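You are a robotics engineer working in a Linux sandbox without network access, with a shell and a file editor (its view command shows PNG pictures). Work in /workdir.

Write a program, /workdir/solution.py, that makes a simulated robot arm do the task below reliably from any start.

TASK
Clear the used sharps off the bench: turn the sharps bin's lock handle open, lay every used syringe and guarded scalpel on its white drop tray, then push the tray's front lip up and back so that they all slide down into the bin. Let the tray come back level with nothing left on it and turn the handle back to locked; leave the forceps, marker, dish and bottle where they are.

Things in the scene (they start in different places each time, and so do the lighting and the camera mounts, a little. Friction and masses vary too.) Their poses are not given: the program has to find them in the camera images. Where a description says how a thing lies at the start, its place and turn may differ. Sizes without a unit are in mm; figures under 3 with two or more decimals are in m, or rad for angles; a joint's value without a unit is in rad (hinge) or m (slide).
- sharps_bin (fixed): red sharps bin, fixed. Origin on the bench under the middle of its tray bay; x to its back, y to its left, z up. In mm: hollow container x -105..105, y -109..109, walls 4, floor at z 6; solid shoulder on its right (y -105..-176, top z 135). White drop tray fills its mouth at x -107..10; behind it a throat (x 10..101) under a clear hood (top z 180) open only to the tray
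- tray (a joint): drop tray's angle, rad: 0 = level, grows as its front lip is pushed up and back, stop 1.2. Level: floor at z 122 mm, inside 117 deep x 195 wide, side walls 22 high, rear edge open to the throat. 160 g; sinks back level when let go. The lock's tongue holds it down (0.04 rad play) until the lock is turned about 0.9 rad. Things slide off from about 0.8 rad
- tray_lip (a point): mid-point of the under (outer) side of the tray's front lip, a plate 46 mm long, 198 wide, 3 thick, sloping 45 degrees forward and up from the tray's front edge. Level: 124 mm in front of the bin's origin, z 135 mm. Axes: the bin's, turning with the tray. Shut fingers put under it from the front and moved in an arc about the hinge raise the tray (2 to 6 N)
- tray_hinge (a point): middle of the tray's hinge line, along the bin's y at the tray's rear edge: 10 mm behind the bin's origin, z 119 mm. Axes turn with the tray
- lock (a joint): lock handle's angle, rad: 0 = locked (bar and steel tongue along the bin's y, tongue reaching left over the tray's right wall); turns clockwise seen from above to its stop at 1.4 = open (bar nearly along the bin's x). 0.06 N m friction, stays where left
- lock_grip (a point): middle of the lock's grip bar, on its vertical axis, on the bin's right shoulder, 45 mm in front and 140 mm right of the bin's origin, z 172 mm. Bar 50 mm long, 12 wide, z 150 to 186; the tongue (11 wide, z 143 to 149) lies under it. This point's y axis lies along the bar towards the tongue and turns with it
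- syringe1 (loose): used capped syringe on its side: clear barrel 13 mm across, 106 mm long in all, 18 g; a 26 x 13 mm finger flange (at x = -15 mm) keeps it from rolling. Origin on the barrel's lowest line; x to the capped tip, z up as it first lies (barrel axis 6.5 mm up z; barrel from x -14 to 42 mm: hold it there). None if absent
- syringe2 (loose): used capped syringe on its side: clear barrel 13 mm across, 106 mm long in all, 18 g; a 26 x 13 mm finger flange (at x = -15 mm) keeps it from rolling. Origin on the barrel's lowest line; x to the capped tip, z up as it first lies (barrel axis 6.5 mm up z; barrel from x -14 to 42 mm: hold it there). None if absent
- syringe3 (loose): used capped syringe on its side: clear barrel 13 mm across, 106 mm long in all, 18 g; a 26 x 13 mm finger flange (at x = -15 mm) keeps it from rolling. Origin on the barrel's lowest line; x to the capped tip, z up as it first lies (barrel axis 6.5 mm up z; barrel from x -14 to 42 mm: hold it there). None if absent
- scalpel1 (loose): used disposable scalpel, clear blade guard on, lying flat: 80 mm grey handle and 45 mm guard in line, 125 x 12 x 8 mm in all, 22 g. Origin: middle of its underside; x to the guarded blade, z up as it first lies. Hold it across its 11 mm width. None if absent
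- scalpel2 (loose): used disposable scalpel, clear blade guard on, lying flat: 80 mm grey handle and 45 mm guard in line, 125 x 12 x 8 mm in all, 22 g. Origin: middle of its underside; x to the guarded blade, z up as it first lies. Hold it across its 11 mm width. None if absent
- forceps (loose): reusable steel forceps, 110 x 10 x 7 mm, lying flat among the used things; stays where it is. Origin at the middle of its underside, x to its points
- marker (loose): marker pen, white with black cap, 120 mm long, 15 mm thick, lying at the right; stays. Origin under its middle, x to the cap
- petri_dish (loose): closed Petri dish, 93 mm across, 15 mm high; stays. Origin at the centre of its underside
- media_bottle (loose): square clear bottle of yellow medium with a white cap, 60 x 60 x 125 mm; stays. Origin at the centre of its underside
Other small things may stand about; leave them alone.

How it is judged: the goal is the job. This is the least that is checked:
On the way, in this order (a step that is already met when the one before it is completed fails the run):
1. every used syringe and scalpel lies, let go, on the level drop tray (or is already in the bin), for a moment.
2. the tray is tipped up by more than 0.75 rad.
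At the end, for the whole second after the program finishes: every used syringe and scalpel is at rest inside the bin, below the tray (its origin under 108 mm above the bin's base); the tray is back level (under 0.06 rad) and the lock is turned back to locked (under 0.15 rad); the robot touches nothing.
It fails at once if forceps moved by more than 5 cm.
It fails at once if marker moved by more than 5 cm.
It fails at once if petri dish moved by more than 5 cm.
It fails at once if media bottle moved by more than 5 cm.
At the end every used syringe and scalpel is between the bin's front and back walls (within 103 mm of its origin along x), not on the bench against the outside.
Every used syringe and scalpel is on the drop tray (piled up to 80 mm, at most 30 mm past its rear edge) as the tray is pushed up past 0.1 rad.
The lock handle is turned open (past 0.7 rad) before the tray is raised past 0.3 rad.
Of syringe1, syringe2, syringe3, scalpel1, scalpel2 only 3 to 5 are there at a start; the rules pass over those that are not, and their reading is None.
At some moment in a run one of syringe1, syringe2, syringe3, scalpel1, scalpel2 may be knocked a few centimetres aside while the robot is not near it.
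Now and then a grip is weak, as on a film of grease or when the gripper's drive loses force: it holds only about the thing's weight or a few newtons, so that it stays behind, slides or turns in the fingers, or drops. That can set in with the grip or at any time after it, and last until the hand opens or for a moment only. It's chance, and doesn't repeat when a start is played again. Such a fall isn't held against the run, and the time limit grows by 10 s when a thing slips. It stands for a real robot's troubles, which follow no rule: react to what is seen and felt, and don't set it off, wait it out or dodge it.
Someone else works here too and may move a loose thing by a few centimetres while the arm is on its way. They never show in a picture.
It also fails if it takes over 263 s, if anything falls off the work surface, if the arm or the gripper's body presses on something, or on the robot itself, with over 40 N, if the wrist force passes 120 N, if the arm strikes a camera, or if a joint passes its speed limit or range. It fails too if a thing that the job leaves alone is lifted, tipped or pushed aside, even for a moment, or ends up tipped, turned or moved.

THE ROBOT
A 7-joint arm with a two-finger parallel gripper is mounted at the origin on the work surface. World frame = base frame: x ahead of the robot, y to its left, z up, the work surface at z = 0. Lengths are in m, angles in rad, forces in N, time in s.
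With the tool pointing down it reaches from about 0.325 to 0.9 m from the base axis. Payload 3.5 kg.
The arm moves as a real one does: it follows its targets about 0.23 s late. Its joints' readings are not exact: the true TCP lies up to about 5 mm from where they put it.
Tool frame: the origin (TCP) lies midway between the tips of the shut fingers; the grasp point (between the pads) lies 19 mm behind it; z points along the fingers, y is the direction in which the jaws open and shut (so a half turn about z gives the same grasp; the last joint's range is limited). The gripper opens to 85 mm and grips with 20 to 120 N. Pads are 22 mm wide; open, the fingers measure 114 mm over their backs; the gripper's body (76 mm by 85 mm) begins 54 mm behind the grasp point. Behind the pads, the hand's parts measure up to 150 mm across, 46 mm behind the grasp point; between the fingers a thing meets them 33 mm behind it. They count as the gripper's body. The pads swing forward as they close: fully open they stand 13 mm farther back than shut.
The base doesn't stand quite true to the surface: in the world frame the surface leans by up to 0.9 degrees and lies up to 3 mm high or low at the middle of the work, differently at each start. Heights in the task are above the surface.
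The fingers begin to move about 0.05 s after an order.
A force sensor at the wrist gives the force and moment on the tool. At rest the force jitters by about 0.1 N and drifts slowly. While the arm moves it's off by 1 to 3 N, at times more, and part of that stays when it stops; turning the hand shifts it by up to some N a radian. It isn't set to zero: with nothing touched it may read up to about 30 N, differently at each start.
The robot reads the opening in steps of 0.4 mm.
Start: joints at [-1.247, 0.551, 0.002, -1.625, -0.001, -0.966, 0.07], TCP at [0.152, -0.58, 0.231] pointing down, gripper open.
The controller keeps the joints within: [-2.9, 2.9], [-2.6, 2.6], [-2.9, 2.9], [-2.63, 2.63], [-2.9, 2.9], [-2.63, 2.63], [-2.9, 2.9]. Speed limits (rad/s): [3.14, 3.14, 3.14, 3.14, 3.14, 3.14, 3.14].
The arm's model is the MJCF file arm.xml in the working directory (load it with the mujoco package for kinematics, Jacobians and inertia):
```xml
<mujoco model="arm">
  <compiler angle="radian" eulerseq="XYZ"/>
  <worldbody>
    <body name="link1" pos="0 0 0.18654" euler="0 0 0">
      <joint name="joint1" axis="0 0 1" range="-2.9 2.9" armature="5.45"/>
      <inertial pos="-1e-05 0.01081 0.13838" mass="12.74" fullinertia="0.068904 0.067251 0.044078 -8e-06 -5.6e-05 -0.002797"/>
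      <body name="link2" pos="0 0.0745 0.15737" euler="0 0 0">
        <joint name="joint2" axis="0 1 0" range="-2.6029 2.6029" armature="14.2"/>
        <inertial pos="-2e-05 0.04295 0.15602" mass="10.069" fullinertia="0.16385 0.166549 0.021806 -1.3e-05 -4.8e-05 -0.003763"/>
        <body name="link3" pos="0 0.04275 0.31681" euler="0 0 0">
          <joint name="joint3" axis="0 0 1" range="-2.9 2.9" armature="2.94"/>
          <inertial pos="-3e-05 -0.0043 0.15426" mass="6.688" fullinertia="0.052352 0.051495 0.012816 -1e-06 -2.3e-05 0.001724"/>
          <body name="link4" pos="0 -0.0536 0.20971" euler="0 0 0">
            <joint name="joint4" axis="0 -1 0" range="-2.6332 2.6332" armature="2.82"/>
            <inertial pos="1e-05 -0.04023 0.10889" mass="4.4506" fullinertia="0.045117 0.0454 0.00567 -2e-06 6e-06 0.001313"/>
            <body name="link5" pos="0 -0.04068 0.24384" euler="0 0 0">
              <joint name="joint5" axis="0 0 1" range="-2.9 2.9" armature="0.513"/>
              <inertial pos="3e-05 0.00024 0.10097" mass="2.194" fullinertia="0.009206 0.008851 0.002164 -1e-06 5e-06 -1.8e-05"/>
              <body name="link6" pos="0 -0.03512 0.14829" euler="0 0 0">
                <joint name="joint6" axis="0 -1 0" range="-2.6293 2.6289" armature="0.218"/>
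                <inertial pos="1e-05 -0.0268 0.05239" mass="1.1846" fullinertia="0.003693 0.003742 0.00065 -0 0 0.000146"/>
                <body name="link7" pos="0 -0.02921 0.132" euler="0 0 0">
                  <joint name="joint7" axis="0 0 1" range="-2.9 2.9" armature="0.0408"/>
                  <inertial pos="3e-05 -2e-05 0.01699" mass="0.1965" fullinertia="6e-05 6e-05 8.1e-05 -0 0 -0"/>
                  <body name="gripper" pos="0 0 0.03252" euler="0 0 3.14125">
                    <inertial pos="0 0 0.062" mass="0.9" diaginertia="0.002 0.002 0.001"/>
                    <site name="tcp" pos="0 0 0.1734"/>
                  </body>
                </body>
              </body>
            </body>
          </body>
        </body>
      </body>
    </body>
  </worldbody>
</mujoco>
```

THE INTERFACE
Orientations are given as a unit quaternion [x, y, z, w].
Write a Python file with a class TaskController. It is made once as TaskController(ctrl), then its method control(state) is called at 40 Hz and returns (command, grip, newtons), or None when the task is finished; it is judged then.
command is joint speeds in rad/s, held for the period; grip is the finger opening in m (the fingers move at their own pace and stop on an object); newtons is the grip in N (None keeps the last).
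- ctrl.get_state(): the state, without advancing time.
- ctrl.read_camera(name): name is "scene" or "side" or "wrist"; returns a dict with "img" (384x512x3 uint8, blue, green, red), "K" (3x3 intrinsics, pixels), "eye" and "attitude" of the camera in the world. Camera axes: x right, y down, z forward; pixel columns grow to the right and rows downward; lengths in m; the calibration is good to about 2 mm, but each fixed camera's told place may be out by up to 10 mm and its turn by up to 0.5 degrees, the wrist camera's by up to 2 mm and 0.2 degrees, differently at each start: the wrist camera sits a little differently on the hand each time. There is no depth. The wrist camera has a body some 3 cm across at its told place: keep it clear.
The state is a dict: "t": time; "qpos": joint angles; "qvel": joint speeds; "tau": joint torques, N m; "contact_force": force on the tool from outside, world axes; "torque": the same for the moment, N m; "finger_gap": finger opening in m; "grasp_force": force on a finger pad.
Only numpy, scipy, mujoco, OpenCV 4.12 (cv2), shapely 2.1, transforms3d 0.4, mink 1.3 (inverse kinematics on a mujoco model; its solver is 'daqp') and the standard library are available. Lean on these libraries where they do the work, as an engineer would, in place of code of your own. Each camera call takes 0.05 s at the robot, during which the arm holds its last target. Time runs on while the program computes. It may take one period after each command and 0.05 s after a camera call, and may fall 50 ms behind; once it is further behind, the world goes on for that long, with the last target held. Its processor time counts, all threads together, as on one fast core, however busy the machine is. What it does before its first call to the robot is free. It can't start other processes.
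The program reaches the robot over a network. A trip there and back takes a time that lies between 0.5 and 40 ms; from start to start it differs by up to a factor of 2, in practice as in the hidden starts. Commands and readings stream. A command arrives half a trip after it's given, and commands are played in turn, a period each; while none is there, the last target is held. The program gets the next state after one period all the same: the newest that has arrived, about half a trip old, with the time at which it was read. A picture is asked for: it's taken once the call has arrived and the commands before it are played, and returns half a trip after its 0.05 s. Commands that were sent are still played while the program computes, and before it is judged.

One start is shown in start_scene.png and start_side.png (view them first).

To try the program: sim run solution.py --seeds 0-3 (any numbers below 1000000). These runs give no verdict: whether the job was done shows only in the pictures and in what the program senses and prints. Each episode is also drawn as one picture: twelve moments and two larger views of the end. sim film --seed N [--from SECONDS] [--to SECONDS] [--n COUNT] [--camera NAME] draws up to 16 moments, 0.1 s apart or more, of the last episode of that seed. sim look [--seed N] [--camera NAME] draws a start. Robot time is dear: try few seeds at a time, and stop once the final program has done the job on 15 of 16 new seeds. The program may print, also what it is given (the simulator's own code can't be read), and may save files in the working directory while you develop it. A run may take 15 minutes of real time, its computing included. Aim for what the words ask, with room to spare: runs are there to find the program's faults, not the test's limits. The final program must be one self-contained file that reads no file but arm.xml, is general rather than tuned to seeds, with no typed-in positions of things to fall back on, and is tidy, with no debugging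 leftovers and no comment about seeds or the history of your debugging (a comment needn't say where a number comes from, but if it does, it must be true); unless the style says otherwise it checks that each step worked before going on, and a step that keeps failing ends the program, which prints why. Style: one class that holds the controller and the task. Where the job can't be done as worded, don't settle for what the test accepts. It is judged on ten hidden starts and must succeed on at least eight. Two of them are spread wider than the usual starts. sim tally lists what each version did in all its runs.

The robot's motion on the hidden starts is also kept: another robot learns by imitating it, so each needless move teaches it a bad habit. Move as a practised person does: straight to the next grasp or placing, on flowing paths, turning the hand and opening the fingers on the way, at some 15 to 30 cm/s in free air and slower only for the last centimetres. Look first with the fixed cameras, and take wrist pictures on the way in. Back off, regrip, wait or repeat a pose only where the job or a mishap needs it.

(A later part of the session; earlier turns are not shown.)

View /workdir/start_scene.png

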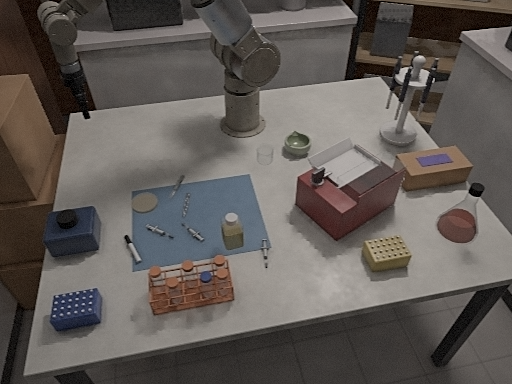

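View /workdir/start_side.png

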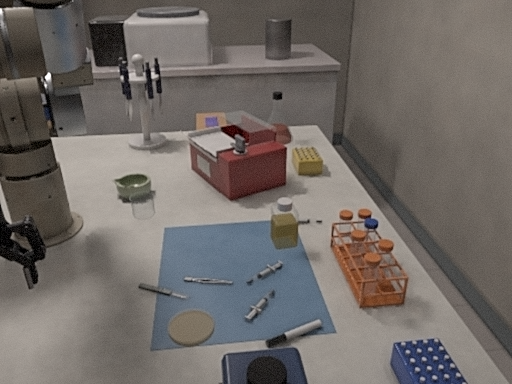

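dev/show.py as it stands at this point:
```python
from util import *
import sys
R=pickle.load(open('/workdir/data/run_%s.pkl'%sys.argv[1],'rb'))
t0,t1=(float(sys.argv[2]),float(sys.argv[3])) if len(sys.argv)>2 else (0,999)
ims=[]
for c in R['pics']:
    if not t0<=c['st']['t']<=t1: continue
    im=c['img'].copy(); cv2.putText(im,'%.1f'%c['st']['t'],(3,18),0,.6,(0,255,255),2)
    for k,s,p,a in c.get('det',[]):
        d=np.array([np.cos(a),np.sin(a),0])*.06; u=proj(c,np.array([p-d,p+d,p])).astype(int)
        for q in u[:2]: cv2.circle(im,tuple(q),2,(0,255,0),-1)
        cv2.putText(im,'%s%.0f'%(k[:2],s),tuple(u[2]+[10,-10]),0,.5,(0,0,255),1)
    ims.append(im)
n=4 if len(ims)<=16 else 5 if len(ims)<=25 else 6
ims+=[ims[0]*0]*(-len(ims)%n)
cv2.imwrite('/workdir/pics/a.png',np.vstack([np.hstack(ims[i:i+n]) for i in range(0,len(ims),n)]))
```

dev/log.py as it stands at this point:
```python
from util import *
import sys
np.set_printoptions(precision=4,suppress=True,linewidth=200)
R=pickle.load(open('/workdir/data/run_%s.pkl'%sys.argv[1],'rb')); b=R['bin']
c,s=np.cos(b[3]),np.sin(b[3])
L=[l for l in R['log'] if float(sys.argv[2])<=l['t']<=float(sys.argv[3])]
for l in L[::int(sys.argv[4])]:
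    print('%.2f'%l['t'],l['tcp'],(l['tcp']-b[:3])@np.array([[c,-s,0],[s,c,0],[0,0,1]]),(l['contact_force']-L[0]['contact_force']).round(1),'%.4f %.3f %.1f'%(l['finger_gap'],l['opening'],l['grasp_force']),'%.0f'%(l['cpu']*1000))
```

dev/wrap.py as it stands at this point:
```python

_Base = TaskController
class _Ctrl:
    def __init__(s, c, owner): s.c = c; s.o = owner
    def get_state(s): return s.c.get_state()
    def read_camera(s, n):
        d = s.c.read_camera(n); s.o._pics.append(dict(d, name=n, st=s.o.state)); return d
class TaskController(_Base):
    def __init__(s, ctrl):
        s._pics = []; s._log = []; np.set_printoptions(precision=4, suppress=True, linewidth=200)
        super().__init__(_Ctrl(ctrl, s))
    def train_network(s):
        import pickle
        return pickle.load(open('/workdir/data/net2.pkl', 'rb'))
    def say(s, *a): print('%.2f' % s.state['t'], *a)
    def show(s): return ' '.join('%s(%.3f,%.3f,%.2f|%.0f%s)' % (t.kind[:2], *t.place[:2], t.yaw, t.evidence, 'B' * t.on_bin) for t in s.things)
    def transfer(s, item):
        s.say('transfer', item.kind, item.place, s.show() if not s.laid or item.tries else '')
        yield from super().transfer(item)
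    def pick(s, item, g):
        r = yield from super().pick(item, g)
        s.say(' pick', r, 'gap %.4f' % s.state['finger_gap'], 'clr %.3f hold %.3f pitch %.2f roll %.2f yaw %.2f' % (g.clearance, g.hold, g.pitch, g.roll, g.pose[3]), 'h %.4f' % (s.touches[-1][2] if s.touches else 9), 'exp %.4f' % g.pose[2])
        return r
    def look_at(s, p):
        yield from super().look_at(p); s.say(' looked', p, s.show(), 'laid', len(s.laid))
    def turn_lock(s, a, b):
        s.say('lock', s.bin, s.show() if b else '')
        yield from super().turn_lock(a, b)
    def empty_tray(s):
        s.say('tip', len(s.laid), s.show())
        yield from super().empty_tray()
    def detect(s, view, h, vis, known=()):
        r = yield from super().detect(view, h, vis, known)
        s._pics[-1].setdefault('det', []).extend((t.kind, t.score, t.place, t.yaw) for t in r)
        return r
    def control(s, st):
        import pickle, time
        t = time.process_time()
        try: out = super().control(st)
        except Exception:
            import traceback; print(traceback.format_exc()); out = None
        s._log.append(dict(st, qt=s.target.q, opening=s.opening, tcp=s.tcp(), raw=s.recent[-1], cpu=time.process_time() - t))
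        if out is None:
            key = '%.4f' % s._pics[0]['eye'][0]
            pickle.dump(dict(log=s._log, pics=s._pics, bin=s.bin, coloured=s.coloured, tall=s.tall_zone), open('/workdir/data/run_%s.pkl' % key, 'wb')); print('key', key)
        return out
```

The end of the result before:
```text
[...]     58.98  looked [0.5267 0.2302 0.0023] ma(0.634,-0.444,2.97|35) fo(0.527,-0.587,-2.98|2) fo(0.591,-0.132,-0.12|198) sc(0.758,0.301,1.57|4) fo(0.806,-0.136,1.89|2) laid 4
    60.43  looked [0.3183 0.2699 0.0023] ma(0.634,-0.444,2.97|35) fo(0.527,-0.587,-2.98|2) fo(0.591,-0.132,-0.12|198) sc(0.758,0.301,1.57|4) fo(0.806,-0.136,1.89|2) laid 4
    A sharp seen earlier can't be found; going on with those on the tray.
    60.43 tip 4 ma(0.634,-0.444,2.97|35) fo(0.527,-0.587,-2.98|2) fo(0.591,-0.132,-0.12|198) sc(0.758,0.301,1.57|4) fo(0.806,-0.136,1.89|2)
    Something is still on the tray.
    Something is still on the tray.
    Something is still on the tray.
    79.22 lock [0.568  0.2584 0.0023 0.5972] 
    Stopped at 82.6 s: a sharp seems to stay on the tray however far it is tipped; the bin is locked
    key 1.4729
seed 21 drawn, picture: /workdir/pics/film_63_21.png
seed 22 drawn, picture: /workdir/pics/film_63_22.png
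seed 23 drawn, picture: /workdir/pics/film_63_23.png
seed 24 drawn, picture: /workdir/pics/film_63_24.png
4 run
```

```bash
cd /workdir/dev; sed -i 's/        yield from super().empty_tray()/        return (yield from super().empty_tray())/' wrap.py; python show.py 1.4729 44 80; cp ../pics/a.png ../pics/b.png; python show.py 1.4832 13 48
```

View /workdir/pics/b.png

View /workdir/pics/a.png

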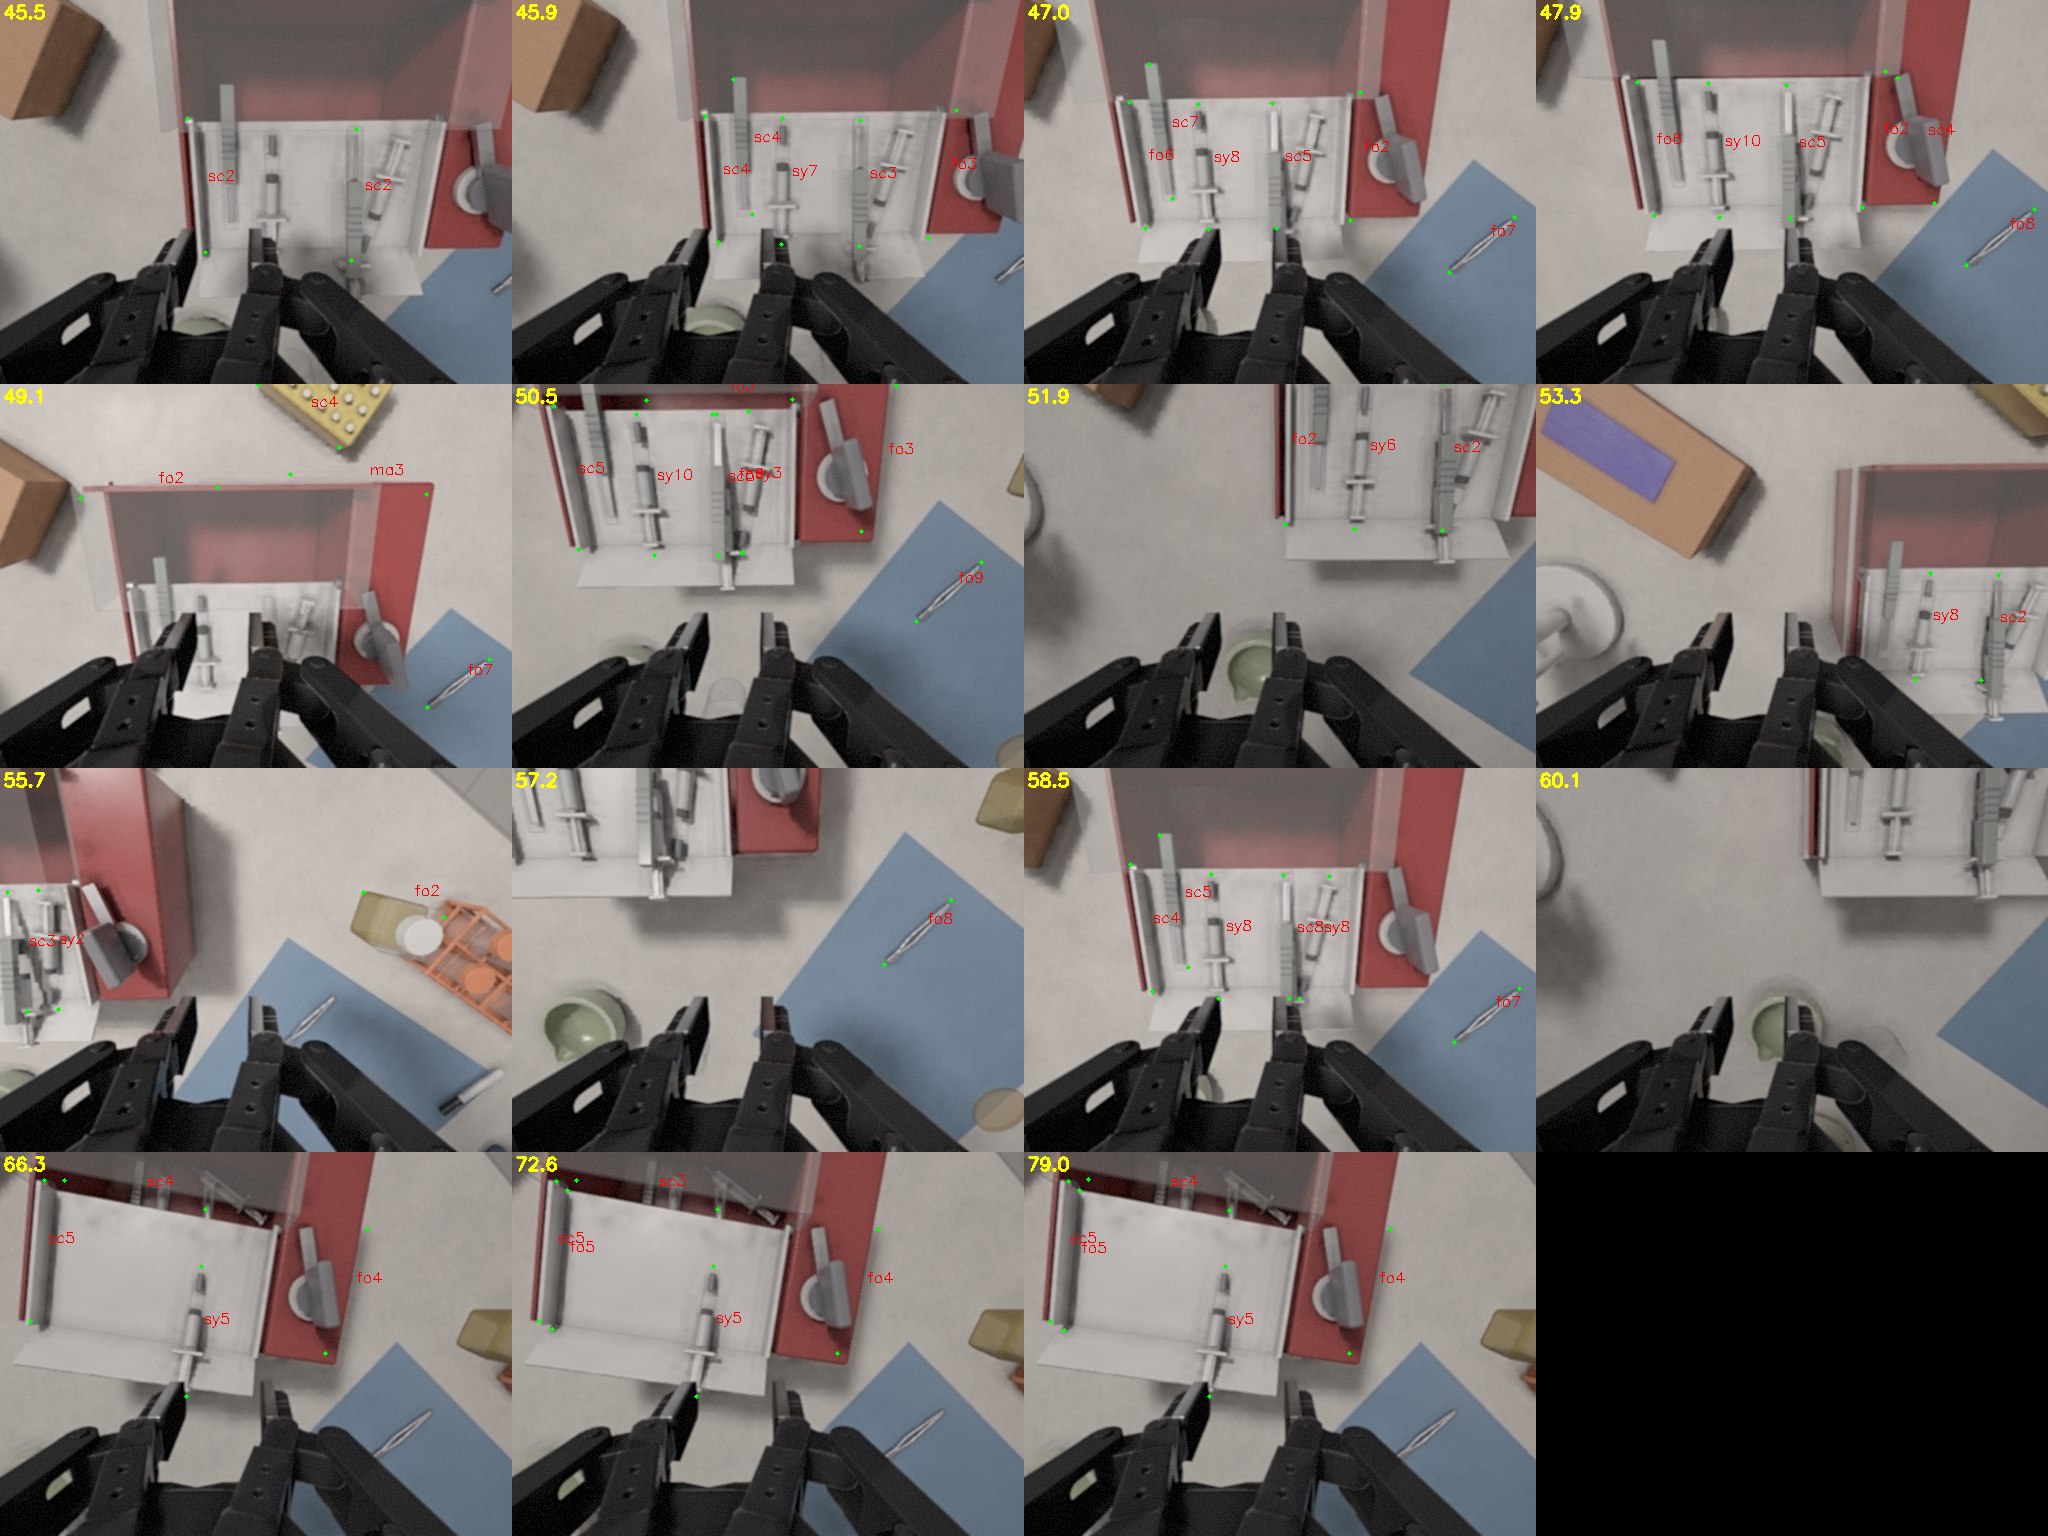

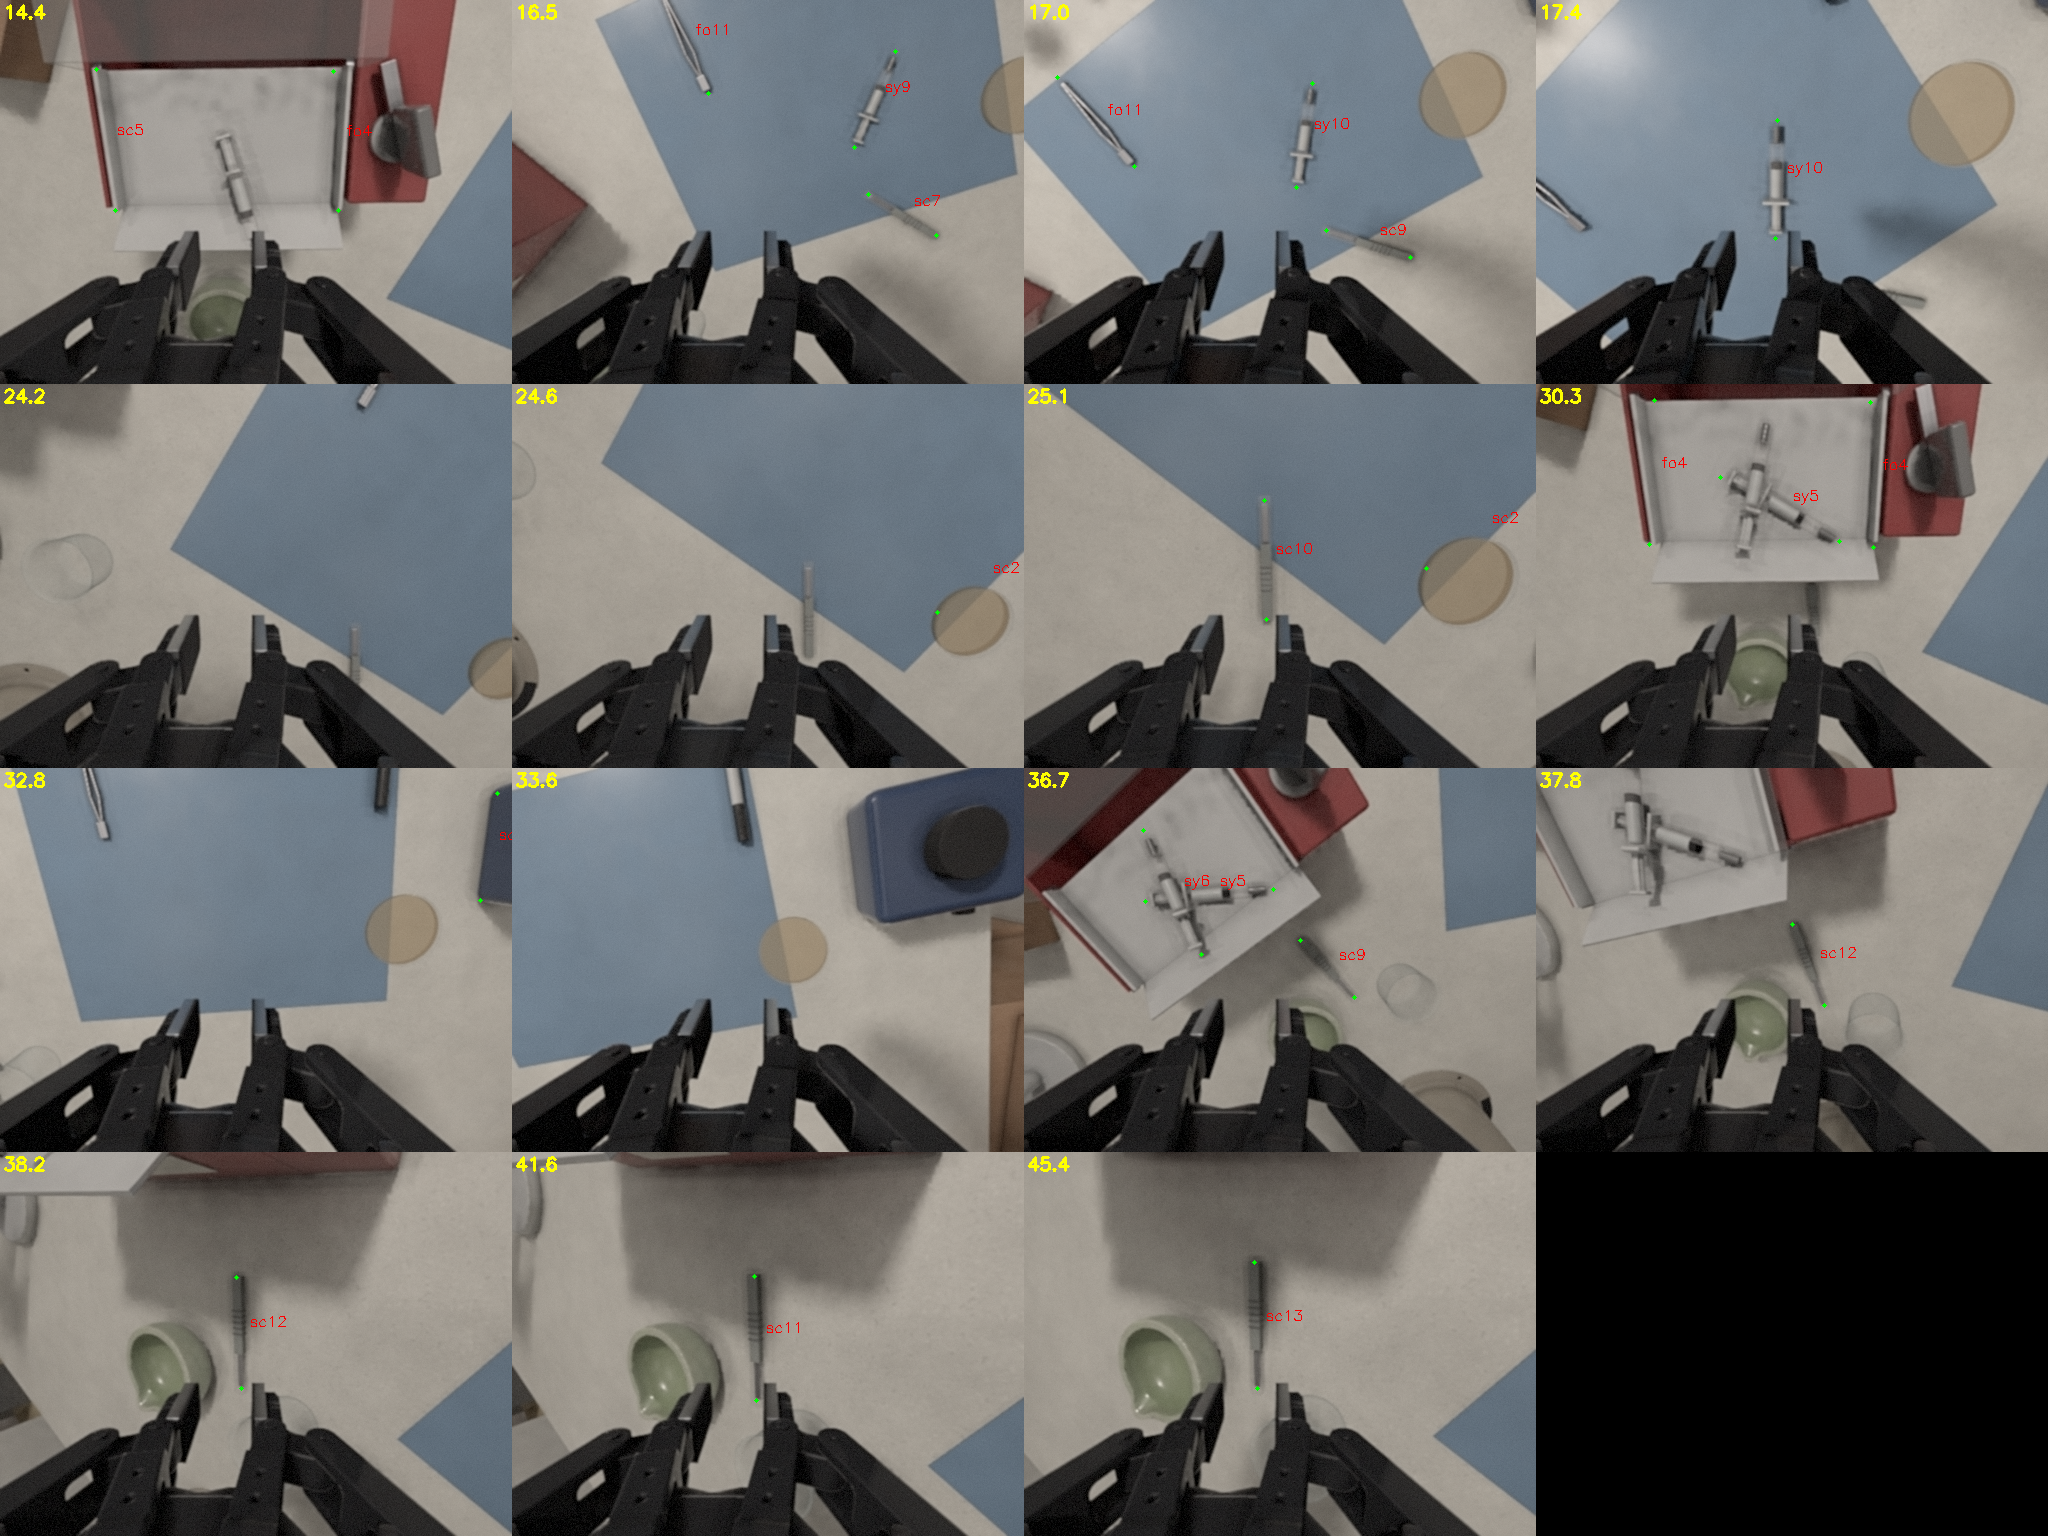

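```bash
cd /workdir/dev; python show.py 1.4856 14 60; cp ../pics/a.png ../pics/b.png; python show.py 1.4675 14 53; python log.py 1.4832 39.5 40.8 3; python log.py 1.4832 43.4 44.6 3
```

View /workdir/pics/b.png

View /workdir/pics/a.png

```text
39.52 [0.3029 0.1357 0.0212] [-0.2469 -0.0573  0.0247] [0. 0. 0.] 0.0279 0.028 0.0 0
39.59 [0.3026 0.1358 0.0199] [-0.247  -0.057   0.0235] [0.4 0.1 0.7] 0.0279 0.028 0.0 0
39.67 [0.3025 0.1359 0.0189] [-0.2471 -0.0569  0.0224] [ 0.3 -0.4  0.8] 0.0279 0.028 0.0 0
39.74 [0.3024 0.1359 0.0179] [-0.2472 -0.0568  0.0215] [ 0.6 -0.1  0.9] 0.0279 0.028 0.0 0
39.82 [0.3023 0.1359 0.0169] [-0.2473 -0.0568  0.0205] [ 0.2 -0.   0.8] 0.0279 0.028 0.0 0
39.89 [0.3022 0.136  0.016 ] [-0.2473 -0.0567  0.0196] [ 0.7 -0.6  3.5] 0.0279 0.028 1.6 0
39.97 [0.3022 0.1359 0.0157] [-0.2473 -0.0568  0.0192] [ 3.5 -3.7 16.4] 0.0279 0.028 7.9 0
40.04 [0.3022 0.1359 0.0157] [-0.2473 -0.0568  0.0193] [ 2.9 -2.7 13.8] 0.0279 0.000 6.6 0
40.12 [0.3025 0.1358 0.016 ] [-0.2472 -0.057   0.0196] [-0.5  0.6  0.9] 0.0195 0.000 0.0 0
40.19 [0.3026 0.1358 0.0166] [-0.247  -0.0571  0.0202] [-0.  -0.4  0.2] 0.0084 0.000 0.0 0
40.27 [0.3026 0.1358 0.0169] [-0.247  -0.057   0.0204] [-0.  -0.2  0.7] 0.0004 0.000 0.0 0
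40.34 [0.3025 0.1358 0.0168] [-0.2471 -0.057   0.0204] [ 0.2 -0.2  0.7] 0.0000 0.028 0.0 0
40.42 [0.3027 0.1358 0.0161] [-0.2469 -0.0571  0.0196] [ 0.1 -0.1  0.3] 0.0016 0.028 0.0 0
40.49 [0.3018 0.1369 0.0163] [-0.2473 -0.0557  0.0198] [ 5.7  2.  32.3] 0.0119 0.028 13.7 0
40.57 [0.3031 0.1358 0.0149] [-0.2466 -0.0572  0.0185] [-0.  -1.5  1.8] 0.0231 0.028 0.9 0
40.64 [0.3019 0.1374 0.0155] [-0.247  -0.0553  0.0191] [ 3.8  4.7 21.7] 0.0279 0.028 10.4 0
40.72 [0.3019 0.1375 0.0154] [-0.247  -0.0552  0.0189] [ 5.   2.2 28. ] 0.0279 0.028 13.8 0
40.79 [0.3019 0.1374 0.0155] [-0.247  -0.0553  0.0191] [ 3.3  4.5 20. ] 0.0279 0.028 9.9 1
43.40 [0.2961 0.1255 0.0167] [-0.2572 -0.0637  0.0202] [0. 0. 0.] 0.0279 0.028 0.0 0
43.48 [0.296  0.1256 0.0156] [-0.2572 -0.0636  0.0192] [0.5 0.1 0. ] 0.0279 0.028 0.0 0
43.55 [0.296  0.1257 0.0146] [-0.2573 -0.0635  0.0182] [-0.1  0.1 -0.3] 0.0279 0.028 0.0 0
43.62 [0.2959 0.1257 0.0137] [-0.2573 -0.0634  0.0173] [-0.1  0.1 -0.2] 0.0279 0.028 0.0 0
43.70 [0.2959 0.1257 0.013 ] [-0.2573 -0.0635  0.0165] [ 1.7 -1.9 13.4] 0.0279 0.028 6.9 0
43.77 [0.2959 0.1257 0.0126] [-0.2573 -0.0635  0.0162] [ 3.8 -4.9 28.3] 0.0279 0.000 14.5 0
43.85 [0.2962 0.1254 0.0129] [-0.2571 -0.0639  0.0164] [ 1.3 -7.8 10.7] 0.0267 0.000 5.6 1
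43.92 [0.2961 0.1255 0.0134] [-0.2572 -0.0637  0.017 ] [-0.4 -0.3 -0.9] 0.0159 0.000 0.0 0
44.00 [0.2961 0.1257 0.014 ] [-0.2571 -0.0636  0.0176] [0.3 0.2 0.3] 0.0048 0.000 0.0 0
44.08 [0.296  0.1257 0.014 ] [-0.2572 -0.0636  0.0176] [ 0.3  0.2 -0.1] 0.0000 0.000 0.0 0
44.15 [0.2965 0.1256 0.0136] [-0.2568 -0.0638  0.0172] [-0.2 -0.1 -0. ] 0.0000 0.028 0.0 0
44.23 [0.2965 0.1256 0.0129] [-0.2568 -0.0638  0.0165] [-0.4  0.1 -0.2] 0.0048 0.028 0.0 0
44.30 [0.2963 0.1256 0.0122] [-0.257  -0.0637  0.0158] [-0.  -0.3 -0.3] 0.0159 0.028 0.0 0
44.38 [0.2948 0.1274 0.0125] [-0.2576 -0.0615  0.0161] [-1.7 17.2 18.9] 0.0267 0.028 9.6 0
44.45 [0.2945 0.128  0.0128] [-0.2577 -0.0608  0.0164] [-0.5 12.  17.5] 0.0279 0.028 8.7 0
44.52 [0.2945 0.128  0.0128] [-0.2577 -0.0608  0.0163] [-0.2 11.5 20.3] 0.0279 0.028 10.3 0
44.60 [0.2946 0.1274 0.0132] [-0.2577 -0.0614  0.0168] [-2.2  6.1  4.8] 0.0279 0.028 2.6 0
```

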